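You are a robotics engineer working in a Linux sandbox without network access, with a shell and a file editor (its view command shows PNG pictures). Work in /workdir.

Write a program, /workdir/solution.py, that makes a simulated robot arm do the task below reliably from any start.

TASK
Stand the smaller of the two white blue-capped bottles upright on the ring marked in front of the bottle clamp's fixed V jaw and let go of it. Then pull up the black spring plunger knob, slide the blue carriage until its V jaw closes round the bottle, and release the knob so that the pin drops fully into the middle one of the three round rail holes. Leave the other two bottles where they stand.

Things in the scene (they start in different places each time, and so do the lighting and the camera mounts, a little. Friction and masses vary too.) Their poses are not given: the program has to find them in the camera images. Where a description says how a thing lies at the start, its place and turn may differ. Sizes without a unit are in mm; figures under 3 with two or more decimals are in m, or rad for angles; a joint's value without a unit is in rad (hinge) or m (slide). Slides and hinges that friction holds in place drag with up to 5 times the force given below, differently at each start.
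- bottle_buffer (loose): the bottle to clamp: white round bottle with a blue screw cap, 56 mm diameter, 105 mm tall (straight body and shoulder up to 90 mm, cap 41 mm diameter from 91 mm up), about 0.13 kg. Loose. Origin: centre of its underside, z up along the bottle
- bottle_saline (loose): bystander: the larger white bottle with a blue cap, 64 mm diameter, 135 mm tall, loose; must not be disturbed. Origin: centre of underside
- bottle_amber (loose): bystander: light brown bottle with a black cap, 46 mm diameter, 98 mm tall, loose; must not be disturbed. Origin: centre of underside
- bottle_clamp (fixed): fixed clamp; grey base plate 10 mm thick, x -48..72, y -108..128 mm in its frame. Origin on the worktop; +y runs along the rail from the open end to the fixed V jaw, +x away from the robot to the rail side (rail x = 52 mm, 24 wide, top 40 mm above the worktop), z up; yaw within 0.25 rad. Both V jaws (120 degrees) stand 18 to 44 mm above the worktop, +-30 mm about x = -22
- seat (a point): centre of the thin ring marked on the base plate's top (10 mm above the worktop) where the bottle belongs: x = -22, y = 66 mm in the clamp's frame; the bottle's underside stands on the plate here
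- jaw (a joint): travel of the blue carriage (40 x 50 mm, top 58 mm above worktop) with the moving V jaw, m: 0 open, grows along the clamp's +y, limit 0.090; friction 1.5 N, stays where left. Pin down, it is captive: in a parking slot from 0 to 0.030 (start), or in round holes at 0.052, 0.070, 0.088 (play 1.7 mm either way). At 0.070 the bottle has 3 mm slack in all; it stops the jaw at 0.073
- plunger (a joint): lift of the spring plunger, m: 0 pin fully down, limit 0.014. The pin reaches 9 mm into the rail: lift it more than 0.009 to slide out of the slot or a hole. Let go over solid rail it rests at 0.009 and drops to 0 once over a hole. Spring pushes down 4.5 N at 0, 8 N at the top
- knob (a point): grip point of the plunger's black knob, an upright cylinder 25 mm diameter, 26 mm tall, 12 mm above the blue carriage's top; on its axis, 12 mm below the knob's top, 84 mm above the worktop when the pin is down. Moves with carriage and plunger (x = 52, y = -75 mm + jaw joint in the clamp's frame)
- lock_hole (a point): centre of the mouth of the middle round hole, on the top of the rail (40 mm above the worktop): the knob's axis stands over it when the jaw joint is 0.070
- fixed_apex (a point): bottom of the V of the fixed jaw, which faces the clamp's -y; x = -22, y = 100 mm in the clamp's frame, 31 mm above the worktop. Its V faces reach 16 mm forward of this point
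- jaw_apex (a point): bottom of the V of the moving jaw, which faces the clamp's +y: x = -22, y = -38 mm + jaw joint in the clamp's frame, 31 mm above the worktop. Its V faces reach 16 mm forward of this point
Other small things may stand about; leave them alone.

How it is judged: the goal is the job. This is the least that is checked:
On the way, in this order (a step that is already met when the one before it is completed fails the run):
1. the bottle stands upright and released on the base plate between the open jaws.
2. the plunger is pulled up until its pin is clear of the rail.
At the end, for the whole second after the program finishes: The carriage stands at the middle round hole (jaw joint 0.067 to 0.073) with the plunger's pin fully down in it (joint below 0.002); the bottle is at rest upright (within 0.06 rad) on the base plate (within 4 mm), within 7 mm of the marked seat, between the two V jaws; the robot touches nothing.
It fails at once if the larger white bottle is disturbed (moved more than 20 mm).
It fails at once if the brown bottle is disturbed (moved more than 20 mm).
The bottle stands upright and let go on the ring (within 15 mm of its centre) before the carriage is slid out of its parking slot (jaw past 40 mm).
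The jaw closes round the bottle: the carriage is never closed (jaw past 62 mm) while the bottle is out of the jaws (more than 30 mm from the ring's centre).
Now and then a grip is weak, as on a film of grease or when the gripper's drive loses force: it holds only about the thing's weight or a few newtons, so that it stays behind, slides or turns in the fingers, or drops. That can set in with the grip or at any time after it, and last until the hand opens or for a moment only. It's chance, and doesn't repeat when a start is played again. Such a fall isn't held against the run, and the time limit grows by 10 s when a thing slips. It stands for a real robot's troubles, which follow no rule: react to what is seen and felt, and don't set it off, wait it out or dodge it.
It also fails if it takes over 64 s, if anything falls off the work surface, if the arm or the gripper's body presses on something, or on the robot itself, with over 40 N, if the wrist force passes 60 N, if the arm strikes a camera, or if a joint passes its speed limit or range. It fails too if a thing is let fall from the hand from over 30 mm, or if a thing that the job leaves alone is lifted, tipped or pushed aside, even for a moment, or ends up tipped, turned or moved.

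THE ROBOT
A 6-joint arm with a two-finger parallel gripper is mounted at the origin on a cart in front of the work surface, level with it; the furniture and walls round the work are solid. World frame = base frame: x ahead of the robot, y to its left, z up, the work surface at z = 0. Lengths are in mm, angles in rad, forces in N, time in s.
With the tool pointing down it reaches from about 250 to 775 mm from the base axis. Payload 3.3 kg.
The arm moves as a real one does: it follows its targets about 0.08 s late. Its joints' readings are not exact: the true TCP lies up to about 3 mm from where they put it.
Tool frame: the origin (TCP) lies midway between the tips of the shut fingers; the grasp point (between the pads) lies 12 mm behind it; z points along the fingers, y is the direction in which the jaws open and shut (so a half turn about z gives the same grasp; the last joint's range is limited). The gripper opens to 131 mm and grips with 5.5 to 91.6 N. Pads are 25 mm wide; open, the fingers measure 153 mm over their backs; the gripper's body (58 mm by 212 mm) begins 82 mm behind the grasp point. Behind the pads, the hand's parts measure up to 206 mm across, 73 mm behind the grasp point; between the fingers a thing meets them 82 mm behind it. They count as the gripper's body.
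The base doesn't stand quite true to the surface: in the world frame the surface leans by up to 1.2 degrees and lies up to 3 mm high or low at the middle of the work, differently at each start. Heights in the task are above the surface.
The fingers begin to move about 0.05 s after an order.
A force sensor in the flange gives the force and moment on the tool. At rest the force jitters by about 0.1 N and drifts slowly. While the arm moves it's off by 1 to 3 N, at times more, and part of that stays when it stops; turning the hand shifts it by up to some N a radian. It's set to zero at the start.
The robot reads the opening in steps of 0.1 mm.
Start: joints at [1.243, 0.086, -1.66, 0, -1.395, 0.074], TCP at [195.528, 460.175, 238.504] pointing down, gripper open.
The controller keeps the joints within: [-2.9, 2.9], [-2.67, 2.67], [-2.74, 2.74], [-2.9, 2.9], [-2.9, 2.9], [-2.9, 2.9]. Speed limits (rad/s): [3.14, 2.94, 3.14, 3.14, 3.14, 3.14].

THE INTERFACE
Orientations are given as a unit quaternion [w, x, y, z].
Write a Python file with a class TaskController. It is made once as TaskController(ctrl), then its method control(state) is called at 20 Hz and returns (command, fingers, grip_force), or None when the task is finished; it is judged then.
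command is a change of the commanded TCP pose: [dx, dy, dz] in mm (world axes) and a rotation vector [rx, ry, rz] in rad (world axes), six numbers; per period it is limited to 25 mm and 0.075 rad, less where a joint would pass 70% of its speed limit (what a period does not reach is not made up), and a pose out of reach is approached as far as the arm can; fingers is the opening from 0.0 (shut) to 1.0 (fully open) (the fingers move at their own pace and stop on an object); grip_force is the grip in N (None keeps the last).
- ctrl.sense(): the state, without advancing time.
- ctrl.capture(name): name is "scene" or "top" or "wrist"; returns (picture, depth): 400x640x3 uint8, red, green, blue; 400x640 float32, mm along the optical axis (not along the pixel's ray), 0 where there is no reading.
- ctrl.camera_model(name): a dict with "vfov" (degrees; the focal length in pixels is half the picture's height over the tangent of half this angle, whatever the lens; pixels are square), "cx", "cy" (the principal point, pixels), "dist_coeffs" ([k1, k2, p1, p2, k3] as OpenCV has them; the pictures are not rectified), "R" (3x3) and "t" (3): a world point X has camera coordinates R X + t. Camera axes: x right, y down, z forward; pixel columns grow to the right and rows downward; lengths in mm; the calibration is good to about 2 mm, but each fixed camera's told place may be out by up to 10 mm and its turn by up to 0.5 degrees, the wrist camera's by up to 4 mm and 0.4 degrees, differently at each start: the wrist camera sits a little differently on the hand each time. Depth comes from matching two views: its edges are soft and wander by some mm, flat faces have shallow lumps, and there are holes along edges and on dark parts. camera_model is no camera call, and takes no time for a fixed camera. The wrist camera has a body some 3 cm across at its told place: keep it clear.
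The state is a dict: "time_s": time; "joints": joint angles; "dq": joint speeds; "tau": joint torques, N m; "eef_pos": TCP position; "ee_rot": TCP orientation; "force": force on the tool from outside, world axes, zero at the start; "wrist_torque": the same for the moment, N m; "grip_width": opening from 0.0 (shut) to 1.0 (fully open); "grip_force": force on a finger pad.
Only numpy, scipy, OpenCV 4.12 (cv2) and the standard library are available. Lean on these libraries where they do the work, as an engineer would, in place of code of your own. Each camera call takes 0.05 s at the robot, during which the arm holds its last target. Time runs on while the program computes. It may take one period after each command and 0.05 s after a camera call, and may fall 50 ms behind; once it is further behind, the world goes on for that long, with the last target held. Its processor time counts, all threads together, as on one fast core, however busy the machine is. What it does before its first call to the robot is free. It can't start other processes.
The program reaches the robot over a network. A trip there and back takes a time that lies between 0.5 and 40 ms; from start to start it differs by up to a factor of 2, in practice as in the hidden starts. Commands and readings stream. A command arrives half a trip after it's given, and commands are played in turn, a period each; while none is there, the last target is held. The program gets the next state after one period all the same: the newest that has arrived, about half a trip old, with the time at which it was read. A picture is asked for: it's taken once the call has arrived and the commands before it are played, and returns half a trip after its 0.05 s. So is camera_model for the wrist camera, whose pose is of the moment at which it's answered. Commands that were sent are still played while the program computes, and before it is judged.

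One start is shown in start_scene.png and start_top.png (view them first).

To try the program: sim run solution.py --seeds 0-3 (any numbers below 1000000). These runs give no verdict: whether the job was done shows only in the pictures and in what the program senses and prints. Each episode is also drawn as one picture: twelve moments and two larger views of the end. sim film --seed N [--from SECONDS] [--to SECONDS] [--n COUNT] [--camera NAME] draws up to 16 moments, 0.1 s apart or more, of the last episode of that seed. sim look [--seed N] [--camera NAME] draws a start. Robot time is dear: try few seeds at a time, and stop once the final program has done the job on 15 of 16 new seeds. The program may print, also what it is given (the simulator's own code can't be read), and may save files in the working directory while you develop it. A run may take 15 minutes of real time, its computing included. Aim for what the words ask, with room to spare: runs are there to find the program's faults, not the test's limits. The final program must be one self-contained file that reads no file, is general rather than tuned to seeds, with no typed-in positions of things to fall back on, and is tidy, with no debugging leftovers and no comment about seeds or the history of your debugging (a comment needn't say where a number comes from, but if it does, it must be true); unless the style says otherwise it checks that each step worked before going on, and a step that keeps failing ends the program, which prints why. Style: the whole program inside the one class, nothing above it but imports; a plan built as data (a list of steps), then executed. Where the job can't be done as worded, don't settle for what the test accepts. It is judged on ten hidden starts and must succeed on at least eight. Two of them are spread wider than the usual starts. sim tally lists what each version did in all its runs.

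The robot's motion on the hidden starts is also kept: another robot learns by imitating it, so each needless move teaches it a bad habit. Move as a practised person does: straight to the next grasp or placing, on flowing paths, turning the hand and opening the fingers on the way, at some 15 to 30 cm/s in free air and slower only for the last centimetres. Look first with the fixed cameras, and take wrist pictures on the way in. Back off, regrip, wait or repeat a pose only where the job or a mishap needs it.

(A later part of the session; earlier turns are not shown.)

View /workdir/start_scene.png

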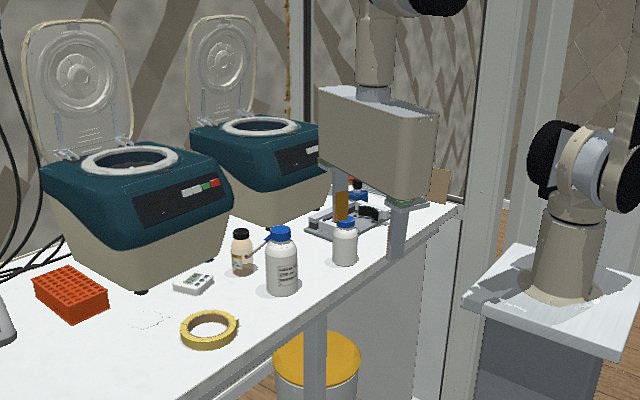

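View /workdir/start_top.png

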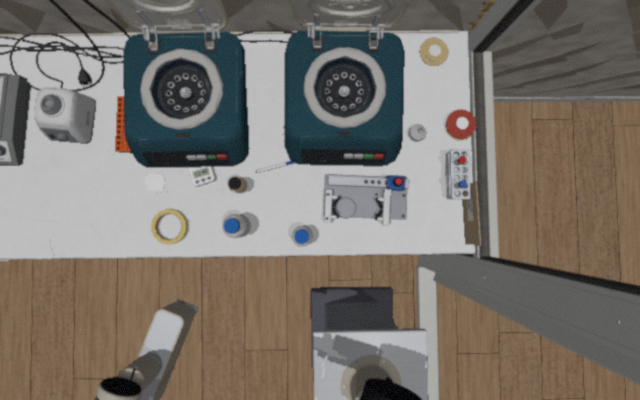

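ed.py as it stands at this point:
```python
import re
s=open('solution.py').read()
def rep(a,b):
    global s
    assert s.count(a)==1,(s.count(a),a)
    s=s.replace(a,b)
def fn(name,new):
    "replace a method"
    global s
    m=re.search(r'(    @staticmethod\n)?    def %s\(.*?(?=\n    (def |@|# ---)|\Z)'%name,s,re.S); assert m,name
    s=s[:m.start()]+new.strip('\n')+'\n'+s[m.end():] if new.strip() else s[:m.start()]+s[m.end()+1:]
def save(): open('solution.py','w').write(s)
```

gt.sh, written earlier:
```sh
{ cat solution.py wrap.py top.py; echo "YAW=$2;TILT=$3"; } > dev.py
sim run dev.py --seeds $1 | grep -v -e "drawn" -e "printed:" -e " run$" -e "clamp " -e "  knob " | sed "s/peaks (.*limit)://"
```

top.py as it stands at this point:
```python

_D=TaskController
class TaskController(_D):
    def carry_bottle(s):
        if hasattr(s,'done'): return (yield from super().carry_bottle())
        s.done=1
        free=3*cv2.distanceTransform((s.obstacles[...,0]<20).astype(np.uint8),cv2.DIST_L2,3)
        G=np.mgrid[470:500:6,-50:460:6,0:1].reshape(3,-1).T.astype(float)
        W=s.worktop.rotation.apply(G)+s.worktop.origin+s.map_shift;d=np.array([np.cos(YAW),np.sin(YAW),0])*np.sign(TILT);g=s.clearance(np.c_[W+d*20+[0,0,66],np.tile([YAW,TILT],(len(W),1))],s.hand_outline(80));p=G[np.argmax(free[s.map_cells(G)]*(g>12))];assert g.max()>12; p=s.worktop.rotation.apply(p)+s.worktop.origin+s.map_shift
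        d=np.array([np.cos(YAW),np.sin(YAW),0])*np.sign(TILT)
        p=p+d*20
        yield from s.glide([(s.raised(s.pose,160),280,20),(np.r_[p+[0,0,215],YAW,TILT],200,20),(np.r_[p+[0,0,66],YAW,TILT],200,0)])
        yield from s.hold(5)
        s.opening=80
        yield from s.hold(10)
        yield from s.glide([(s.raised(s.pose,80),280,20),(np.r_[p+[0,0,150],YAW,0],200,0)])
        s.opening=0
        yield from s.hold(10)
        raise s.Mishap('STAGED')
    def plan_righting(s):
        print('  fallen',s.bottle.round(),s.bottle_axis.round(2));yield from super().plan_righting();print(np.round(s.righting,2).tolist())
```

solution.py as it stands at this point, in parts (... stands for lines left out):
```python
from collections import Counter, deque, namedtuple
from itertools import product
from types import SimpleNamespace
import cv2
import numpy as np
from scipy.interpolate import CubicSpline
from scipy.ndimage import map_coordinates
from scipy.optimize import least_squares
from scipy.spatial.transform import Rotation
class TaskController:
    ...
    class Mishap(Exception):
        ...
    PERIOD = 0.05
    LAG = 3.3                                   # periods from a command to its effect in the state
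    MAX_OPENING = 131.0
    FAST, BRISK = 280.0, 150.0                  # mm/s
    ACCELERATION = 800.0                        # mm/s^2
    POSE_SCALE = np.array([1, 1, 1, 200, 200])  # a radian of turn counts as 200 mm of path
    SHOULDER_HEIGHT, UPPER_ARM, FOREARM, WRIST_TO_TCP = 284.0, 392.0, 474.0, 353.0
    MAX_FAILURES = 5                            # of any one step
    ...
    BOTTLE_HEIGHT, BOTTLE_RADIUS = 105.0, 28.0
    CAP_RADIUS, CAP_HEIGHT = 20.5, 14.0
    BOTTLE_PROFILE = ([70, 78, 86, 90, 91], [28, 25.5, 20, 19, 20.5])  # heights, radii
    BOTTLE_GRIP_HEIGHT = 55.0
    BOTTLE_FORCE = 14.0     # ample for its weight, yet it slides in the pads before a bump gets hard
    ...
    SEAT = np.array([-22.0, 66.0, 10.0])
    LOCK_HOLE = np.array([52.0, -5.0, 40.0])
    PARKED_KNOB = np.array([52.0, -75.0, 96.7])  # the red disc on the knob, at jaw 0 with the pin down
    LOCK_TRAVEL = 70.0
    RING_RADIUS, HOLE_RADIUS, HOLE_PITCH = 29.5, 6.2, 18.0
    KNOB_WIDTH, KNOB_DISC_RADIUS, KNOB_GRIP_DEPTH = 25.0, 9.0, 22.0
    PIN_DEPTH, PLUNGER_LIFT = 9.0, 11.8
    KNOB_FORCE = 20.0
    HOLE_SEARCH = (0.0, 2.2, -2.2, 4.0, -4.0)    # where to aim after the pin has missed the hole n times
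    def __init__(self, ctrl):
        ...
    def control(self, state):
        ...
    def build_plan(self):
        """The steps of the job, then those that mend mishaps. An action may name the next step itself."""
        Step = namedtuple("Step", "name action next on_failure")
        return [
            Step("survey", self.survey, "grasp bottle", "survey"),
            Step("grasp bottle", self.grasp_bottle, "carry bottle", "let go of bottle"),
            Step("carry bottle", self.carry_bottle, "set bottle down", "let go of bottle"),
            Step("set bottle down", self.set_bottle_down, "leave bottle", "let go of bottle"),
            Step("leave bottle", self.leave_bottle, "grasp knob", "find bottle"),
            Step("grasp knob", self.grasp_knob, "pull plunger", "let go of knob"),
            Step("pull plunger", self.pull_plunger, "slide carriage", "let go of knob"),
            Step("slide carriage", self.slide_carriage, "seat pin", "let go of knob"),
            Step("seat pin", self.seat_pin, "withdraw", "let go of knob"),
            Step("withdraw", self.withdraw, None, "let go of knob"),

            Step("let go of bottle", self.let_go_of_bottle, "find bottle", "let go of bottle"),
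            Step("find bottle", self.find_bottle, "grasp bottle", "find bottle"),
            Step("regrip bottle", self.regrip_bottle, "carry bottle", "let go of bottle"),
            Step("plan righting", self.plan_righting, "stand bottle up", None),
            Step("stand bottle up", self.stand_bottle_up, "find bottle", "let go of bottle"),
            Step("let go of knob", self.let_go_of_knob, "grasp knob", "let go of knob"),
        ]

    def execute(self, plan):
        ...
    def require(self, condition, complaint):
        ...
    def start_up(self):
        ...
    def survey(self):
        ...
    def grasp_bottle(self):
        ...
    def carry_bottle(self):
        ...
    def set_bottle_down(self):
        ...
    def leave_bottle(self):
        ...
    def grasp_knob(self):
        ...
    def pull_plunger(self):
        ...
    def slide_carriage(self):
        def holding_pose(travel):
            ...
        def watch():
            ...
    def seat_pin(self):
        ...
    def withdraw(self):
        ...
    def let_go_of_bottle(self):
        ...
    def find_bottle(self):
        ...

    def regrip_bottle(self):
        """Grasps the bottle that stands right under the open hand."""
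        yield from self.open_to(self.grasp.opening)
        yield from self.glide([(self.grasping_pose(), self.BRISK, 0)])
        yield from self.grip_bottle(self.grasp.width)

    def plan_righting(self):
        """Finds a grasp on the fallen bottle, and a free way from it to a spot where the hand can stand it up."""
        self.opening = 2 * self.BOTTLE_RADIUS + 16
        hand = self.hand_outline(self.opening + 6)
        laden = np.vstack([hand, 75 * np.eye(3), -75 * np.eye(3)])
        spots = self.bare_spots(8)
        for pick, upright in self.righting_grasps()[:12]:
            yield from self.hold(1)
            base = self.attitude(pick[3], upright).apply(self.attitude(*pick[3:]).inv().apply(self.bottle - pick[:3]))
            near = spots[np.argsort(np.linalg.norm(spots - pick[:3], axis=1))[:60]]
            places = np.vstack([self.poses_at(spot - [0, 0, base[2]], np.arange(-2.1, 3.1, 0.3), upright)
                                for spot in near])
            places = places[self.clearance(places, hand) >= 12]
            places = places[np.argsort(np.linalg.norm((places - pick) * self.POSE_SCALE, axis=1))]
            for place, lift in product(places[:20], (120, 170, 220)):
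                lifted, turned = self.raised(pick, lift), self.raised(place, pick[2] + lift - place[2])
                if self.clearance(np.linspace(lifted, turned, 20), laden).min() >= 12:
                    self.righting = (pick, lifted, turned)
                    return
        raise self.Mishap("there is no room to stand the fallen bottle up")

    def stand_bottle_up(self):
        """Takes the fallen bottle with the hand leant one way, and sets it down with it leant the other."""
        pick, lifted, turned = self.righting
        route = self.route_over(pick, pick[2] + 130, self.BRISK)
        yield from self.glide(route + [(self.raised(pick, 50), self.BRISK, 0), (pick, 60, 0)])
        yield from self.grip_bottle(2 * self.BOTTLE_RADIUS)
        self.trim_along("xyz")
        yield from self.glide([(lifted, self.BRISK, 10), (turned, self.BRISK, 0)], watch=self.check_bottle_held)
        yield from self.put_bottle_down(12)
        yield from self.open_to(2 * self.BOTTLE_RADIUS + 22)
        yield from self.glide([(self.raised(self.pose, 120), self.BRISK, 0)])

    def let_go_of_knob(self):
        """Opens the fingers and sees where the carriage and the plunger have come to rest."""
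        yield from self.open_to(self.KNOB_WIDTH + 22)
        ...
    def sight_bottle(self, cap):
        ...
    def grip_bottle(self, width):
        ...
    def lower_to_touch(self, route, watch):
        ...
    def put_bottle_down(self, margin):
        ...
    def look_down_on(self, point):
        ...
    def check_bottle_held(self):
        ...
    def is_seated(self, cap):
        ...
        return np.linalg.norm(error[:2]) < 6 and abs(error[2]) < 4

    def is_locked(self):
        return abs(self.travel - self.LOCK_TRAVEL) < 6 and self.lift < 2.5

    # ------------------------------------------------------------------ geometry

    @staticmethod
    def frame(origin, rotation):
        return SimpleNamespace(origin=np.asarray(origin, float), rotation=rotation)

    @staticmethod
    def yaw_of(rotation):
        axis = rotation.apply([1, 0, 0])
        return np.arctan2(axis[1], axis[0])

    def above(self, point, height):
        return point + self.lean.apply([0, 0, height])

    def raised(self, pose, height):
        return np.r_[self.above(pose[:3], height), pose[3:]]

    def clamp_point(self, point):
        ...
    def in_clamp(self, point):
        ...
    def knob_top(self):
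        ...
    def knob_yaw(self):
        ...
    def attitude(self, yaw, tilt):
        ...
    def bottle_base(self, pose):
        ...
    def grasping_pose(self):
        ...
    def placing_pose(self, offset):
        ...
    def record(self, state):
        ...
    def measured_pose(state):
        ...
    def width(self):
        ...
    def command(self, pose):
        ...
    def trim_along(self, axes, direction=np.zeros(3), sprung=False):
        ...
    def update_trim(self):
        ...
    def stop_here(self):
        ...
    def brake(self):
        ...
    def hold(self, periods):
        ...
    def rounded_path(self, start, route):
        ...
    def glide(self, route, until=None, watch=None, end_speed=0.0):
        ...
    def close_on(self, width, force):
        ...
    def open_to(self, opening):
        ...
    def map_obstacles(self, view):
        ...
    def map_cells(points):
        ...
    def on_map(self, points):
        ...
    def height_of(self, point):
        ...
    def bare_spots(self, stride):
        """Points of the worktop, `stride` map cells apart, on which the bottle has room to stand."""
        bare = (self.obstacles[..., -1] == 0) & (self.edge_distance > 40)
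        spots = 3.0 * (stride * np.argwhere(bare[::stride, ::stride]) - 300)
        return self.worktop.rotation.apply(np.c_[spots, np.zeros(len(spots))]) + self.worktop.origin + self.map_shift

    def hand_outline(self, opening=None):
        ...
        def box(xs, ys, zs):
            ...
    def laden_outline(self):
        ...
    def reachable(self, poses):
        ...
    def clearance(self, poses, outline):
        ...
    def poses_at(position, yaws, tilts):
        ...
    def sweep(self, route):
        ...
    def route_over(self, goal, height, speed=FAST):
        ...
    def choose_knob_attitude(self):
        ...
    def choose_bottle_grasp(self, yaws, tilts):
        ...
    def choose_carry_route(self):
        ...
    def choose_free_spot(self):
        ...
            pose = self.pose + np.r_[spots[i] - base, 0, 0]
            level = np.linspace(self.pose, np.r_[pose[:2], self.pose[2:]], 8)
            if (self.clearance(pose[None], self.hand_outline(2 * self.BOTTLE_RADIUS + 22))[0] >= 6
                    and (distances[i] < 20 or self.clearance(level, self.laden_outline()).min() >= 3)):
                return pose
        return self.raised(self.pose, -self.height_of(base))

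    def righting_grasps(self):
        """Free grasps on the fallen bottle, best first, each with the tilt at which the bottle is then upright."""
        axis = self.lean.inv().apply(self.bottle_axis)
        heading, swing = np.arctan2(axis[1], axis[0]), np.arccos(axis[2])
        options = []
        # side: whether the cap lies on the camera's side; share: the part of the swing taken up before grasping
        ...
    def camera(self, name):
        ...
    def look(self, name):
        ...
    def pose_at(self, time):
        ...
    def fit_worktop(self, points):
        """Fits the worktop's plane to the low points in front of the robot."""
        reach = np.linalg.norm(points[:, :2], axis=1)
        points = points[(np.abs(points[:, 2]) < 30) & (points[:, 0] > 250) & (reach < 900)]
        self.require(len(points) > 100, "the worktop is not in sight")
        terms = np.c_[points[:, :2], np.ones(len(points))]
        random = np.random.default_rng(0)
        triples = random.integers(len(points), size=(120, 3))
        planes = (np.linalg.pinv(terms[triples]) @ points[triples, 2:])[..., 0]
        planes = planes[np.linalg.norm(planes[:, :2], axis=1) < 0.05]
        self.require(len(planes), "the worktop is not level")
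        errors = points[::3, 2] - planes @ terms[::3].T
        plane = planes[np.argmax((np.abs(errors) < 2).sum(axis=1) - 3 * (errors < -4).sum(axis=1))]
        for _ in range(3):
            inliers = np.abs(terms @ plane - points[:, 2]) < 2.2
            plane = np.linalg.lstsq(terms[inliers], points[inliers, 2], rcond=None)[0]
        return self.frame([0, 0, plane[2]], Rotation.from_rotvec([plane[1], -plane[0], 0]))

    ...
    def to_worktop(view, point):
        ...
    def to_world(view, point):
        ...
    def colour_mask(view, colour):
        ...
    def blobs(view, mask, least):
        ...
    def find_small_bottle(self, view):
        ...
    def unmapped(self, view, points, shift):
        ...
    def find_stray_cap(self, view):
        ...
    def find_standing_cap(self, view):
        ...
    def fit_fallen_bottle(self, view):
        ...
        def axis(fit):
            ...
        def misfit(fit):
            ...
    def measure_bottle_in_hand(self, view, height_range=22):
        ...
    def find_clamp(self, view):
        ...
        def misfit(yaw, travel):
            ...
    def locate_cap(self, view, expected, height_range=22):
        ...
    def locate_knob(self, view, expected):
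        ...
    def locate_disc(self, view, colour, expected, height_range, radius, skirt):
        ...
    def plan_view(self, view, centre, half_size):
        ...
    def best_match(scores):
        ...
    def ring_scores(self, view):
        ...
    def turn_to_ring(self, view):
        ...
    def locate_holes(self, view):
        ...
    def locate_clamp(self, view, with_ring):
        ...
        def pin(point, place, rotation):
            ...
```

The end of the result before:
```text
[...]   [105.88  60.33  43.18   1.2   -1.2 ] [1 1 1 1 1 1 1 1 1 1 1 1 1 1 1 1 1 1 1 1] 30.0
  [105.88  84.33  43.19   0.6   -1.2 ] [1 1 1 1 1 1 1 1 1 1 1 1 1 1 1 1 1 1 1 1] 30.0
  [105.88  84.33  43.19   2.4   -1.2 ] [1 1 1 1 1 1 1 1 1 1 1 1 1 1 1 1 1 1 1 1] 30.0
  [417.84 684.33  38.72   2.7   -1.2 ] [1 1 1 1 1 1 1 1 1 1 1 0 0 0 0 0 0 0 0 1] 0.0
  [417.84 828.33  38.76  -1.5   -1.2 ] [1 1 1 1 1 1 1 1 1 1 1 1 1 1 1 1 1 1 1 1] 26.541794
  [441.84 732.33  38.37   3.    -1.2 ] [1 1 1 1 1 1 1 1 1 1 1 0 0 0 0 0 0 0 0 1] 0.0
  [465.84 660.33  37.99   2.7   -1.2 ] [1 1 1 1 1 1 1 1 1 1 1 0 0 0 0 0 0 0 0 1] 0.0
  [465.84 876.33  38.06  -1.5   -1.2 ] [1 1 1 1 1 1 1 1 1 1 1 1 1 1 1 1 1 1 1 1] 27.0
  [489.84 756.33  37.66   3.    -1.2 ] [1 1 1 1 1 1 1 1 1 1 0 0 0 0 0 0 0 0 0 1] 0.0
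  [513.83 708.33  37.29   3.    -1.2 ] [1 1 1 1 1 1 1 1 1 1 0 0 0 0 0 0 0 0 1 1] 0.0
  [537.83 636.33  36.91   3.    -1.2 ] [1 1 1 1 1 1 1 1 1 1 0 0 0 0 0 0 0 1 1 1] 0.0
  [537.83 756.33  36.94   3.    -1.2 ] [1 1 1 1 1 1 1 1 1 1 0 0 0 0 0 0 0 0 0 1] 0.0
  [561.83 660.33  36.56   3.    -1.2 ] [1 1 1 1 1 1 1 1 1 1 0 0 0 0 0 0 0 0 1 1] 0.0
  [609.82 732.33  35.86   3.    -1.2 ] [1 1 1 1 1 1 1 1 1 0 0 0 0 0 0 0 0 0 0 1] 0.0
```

```bash
cd /workdir; cat > e8.py <<'E'
from ed import *
rep("""- 300)
        return self.worktop.rotation""","""- 300)
        spots = spots[self.in_front(spots)]
        return self.worktop.rotation""")
rep("""        reach = np.linalg.norm(points[:, :2], axis=1)
        points = points[(np.abs(points[:, 2]) < 30) & (points[:, 0] > 250) & (reach < 900)]
""","""        points = points[(np.abs(points[:, 2]) < 30) & self.in_front(points, 900)]
""")
rep("    def above(self",'''    @staticmethod
    def in_front(points, reach=760):
        """Which points lie ahead of the robot's cart and within a reach of its base."""
        return (points[:, 0] > 250) & (np.linalg.norm(points[:, :2], axis=1) < reach)

    def above(self''')
rep("""            near = spots[np.argsort(np.linalg.norm(spots - pick[:3], axis=1))[:60]]
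""","")
rep("for spot in near]","for spot in spots]")
rep("places[:20]","places[:30]")
save()
E
python3 e8.py; sh gt.sh 6 1.3 -0.65; sh gt.sh 4 -0.5 0.65; cp pics/$(ls -t pics | grep _6.png | head -1) d/G.png
```

View /workdir/d/G.png

```text
seed 6: ran (12.45 s, 0.19 s of it while the program computed)
   {'wrist_N': 3.7, 'joint_speed': 0.32}
      tag 497_333
      grasp gap 18 h 55 [-0.07  0.  ] knob 0.00 0.00 yaw -0.068 [ 492. -106.  104.]
    9.1 s, carry bottle: STAGED
      fallen [447. 131.  35.] [ 0.34  0.94 -0.03]
    11.1 s, plan righting: there is no room to stand the fallen bottle up
    Giving up: 'plan righting' failed 1 time(s): there is no room to stand the fallen bottle up
      F {} cpu [33, 43, 234]
seed 4: ran (11.59 s, 0.2 s of it while the program computed)
   {'wrist_N': 3.01, 'joint_speed': 0.63}
      tag 526_282
      grasp gap 24 h 55 [-0.21  0.  ] knob 0.00 0.00 yaw -0.212 [ 518. -104.   86.]
    8.3 s, carry bottle: STAGED
      fallen [509. 189.  29.] [-0.93  0.37  0.01]
    10.3 s, plan righting: there is no room to stand the fallen bottle up
    Giving up: 'plan righting' failed 1 time(s): there is no room to stand the fallen bottle up
      F {} cpu [20, 38, 239]
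```

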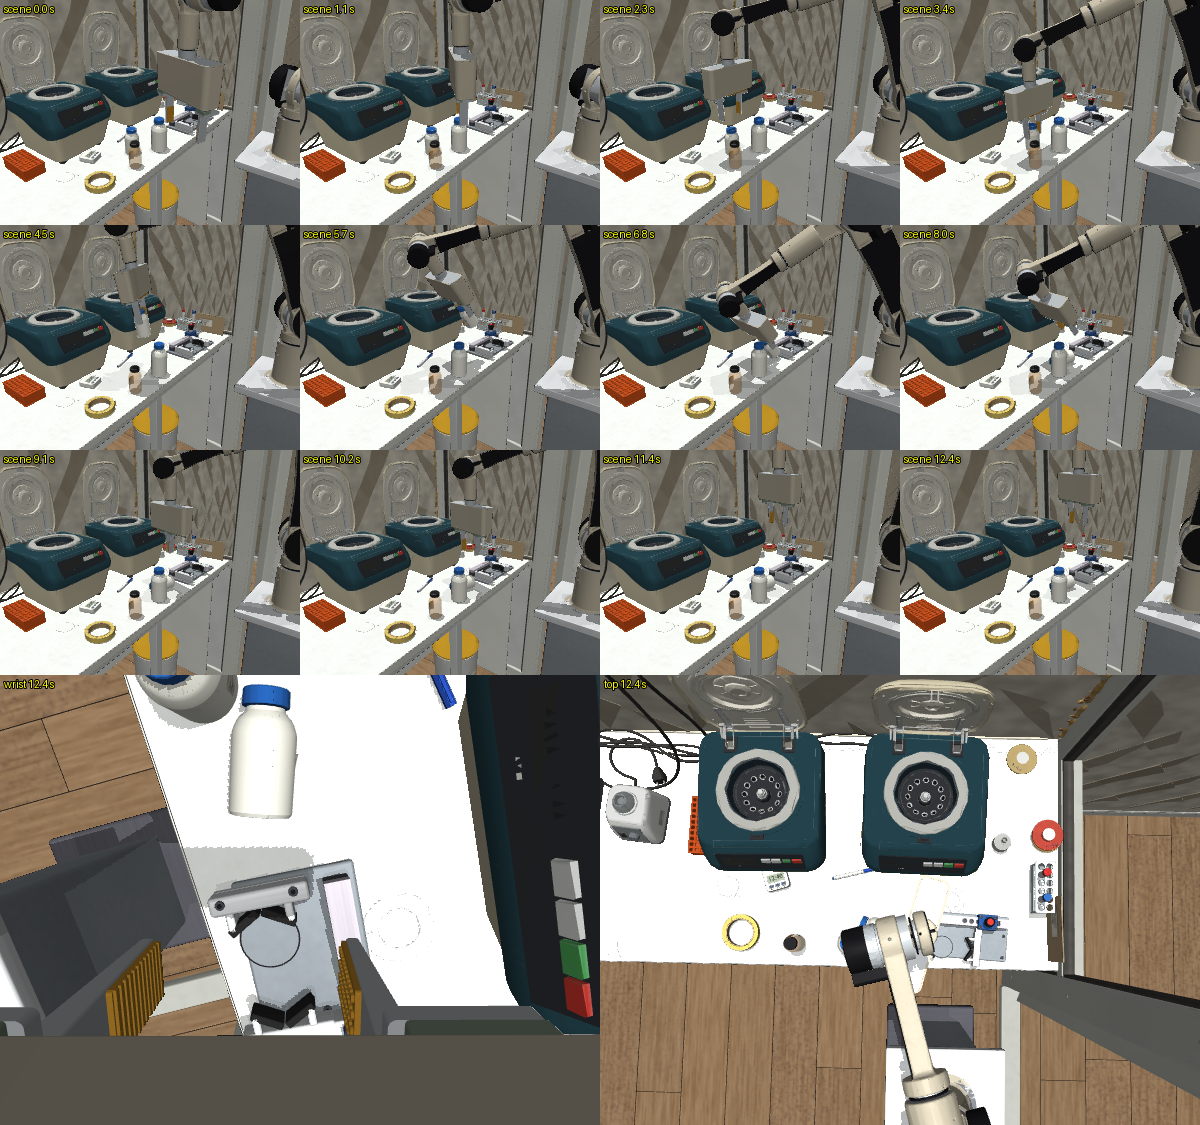

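```bash
cd /workdir; cat > e9.py <<'E'
from ed import *
fn('righting_grasps','''
    def fallen_grasps(self, shares):
        """Free grasps on the fallen bottle, best first, as (pose, side, swing).

        `swing` is the bottle's angle from upright, `side` is +1 if its cap lies on the camera's side of the
        hand, and the hand leans towards the cap by one of `shares` of the swing.
        """
        axis = self.lean.inv().apply(self.bottle_axis)
        heading, swing = np.arctan2(axis[1], axis[0]), np.arccos(axis[2])
        options = []
        for side, share, height in product((1, -1), shares, (45, 60, 32)):
            yaw = (heading + (side < 0) * np.pi + 2.7) % (2 * np.pi) - 2.7      # within the wrist's range
            tilt = -side * share * swing
            pick = np.r_[self.bottle + height * self.bottle_axis + self.attitude(yaw, tilt).apply([0, 0, 5]), yaw, tilt]
            gap = self.clearance(np.array([pick, self.raised(pick, 130)]), self.hand_outline(self.opening)).min()
            if gap >= 3:
                options.append((min(gap, 9) - 8 * abs(share - shares[0]) - abs(yaw - self.pose[3]), pick, side, swing))
        return [option[1:] for option in sorted(options, key=lambda option: -option[0])[:8]]

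    def choose_transfer(self, pick, places):
        """The nearest of some places that the laden hand can reach from a pick: (pick, lifted, turned, place)."""
        hand = self.hand_outline(self.opening + 6)
        laden = np.vstack([hand, 75 * np.eye(3), -75 * np.eye(3)])
        places = places[self.clearance(places, hand) >= 10]
        places = places[np.argsort(np.linalg.norm((places - pick) * self.POSE_SCALE, axis=1))]
        for place, lift in product(places[:20], (120, 170, 220)):
            lifted, turned = self.raised(pick, lift), self.raised(place, pick[2] + lift - place[2])
            if self.clearance(np.linspace(lifted, turned, 20), laden).min() >= 12:
                return pick, lifted, turned, place
''')
fn('plan_righting','''
    def plan_righting(self):
        """Plans to stand the fallen bottle up or, if it is hemmed in, first to lay it where there is room for that."""
        def places(height, tilt):
            return np.vstack([self.poses_at(self.above(spot, height), np.arange(-2.1, 3.1, 0.3), tilt)
                              for spot in spots])

        self.opening = 2 * self.BOTTLE_RADIUS + 16
        spots = self.bare_spots(8)
        self.require(len(spots), "there is no bare spot on the worktop")
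        for pick, side, swing in self.fallen_grasps((0.5, 0.65, 0.35, 0.25)):
            upright = pick[4] + side * swing
            base = self.attitude(pick[3], upright).apply(self.attitude(*pick[3:]).inv().apply(self.bottle - pick[:3]))
            self.transfer = self.choose_transfer(pick, places(-base[2], upright))
            yield from self.hold(1)
            if self.transfer:
                return
        for pick, side, swing in self.fallen_grasps((0.0, 0.15, -0.2, -0.4)):
            options = places(self.BOTTLE_RADIUS - 5, pick[4] + side * (swing - np.pi / 2))
            leaning = np.c_[options[:, :4], np.full(len(options), -side * np.pi / 5)]
            roomy = self.clearance(leaning, self.hand_outline(self.opening + 30)) >= 12
            ends = self.on_map(options[:, None, :3] + np.multiply.outer(
                [-50, 50], np.c_[np.cos(options[:, 3]), np.sin(options[:, 3]), 0 * options[:, 3]]).swapaxes(0, 1))
            roomy &= (self.obstacles[self.map_cells(ends)][..., -1] < 8).all(axis=1)
            roomy &= (self.edge_distance[self.map_cells(ends)] > 45).all(axis=1)
            self.transfer = self.choose_transfer(pick, options[roomy]) if roomy.any() else None
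            yield from self.hold(1)
            if self.transfer:
                return
        raise self.Mishap("there is no room to take hold of the fallen bottle")
''')
fn('stand_bottle_up','''
    def move_fallen_bottle(self):
        pick, lifted, turned, place = self.transfer
        route = self.route_over(pick, pick[2] + 130, self.BRISK)
        yield from self.glide(route + [(self.raised(pick, 50), self.BRISK, 0), (pick, 60, 0)])
        yield from self.grip_bottle(2 * self.BOTTLE_RADIUS)
        self.trim_along("xyz")
        yield from self.glide([(lifted, 200, 15), (turned, 200, 15), (self.raised(place, 40), self.BRISK, 0)],
                              watch=self.check_bottle_held, end_speed=60)
        yield from self.lower_to_touch([(self.raised(place, 10), 60, 0), (self.raised(place, -8), 25, 0)],
                                       self.check_bottle_held)
        yield from self.open_to(2 * self.BOTTLE_RADIUS + 22)
        yield from self.glide([(self.raised(self.pose, 120), self.BRISK, 0)])
''')
rep('''self.plan_righting, "stand bottle up", None)''','''self.plan_righting, "move fallen bottle", None)''')
rep('Step("stand bottle up", self.stand_bottle_up,','Step("move fallen bottle", self.move_fallen_bottle,')
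rep("        places = places[np.argsort(np.linalg.norm((places","        places = places[np.argsort(np.linalg.norm((places")
save()
E
python3 e9.py; sed -i 's/s.righting/s.transfer/' top.py; sh gt.sh 6 1.3 -0.65; sh gt.sh 4 -0.5 0.65; cp pics/$(ls -t pics | grep _6.png | head -1) d/G.png;cp pics/$(ls -t pics | grep _4.png | head -1) d/F.png
```

View /workdir/d/G.png

View /workdir/d/F.png

```text
seed 6: ran (41.81 s, 0.38 s of it while the program computed)
   {'wrist_N': 23.06, 'joint_speed': 0.54}
      tag 497_333
      grasp gap 18 h 55 [-0.07  0.  ] knob 0.00 0.00 yaw -0.068 [ 492. -106.  104.]
    9.1 s, carry bottle: STAGED
      fallen [447. 131.  35.] [ 0.34  0.94 -0.03]
    [[461.76, 173.36, 28.63, 1.23, -0.0], [464.64, 173.37, 198.61, 1.23, -0.0], [469.87, 158.37, 198.61, -1.8, 0.02], [467.02, 158.36, 30.69, -1.8, 0.02]]
      fallen [475. 205.  35.] [-0.22 -0.97 -0.03]
    [[465.97, 164.64, 29.94, -1.8, -0.8], [468.0, 164.64, 149.92, -1.8, -0.8], [469.04, 110.37, 149.92, -1.5, 0.8], [467.34, 110.36, 49.22, -1.5, 0.8]]
      grasp gap 15 h 55 [-1.17  0.  ] knob 0.00 0.00 yaw -0.068 [ 490. -104.  104.]
      route [[467.0, 115.0, 133.0], [445.0, 64.0, 133.0], [423.0, 12.0, 134.0], [422.0, 12.0, 74.0]] [-0.07  0.  ]
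      seat err [ 0.5 -0.2  0.4]
    Done after 40.4 s: jaw 69.3 mm, plunger -0.4 mm
      F {'move fallen bottle': 28, 'set bottle down': 21, 'slide carriage': 13} cpu [73, 83, 230]
seed 4: ran (36.87 s, 0.28 s of it while the program computed)
   {'wrist_N': 23.75, 'joint_speed': 0.62}
      tag 526_282
      grasp gap 24 h 55 [-0.21  0.  ] knob 0.00 0.00 yaw -0.212 [ 519. -103.   90.]
    8.3 s, carry bottle: STAGED
      fallen [507. 189.  29.] [-0.93  0.37  0.01]
    [[465.61, 205.64, 24.14, -0.38, 0.0], [467.48, 206.12, 144.13, -0.38, 0.0], [499.45, 174.18, 144.13, -0.6, -0.0], [497.59, 173.7, 24.28, -0.6, -0.0]]
      fallen [535. 149.  28.] [-0.82  0.57  0.01]
    [[511.54, 165.07, 24.72, -0.61, 0.79], [513.4, 165.55, 144.7, -0.61, 0.79], [427.45, 174.18, 144.7, -1.2, -0.79], [425.68, 173.73, 30.91, -1.2, -0.79]]
      grasp gap 15 h 55 [-0.21  0.  ] knob 0.00 0.00 yaw -0.212 [ 524. -110.   99.]
      route [[428.0, 172.0, 128.0], [452.0, 98.0, 128.0], [477.0, 24.0, 128.0], [476.0, 24.0, 68.0]] [-0.21  0.  ]
      seat err [ 1.1 -0.9  0.2]
    Done after 35.5 s: jaw 69.8 mm, plunger -0.4 mm
      F {'move fallen bottle': 26, 'set bottle down': 19, 'seat pin': 13} cpu [63, 86, 224]
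```

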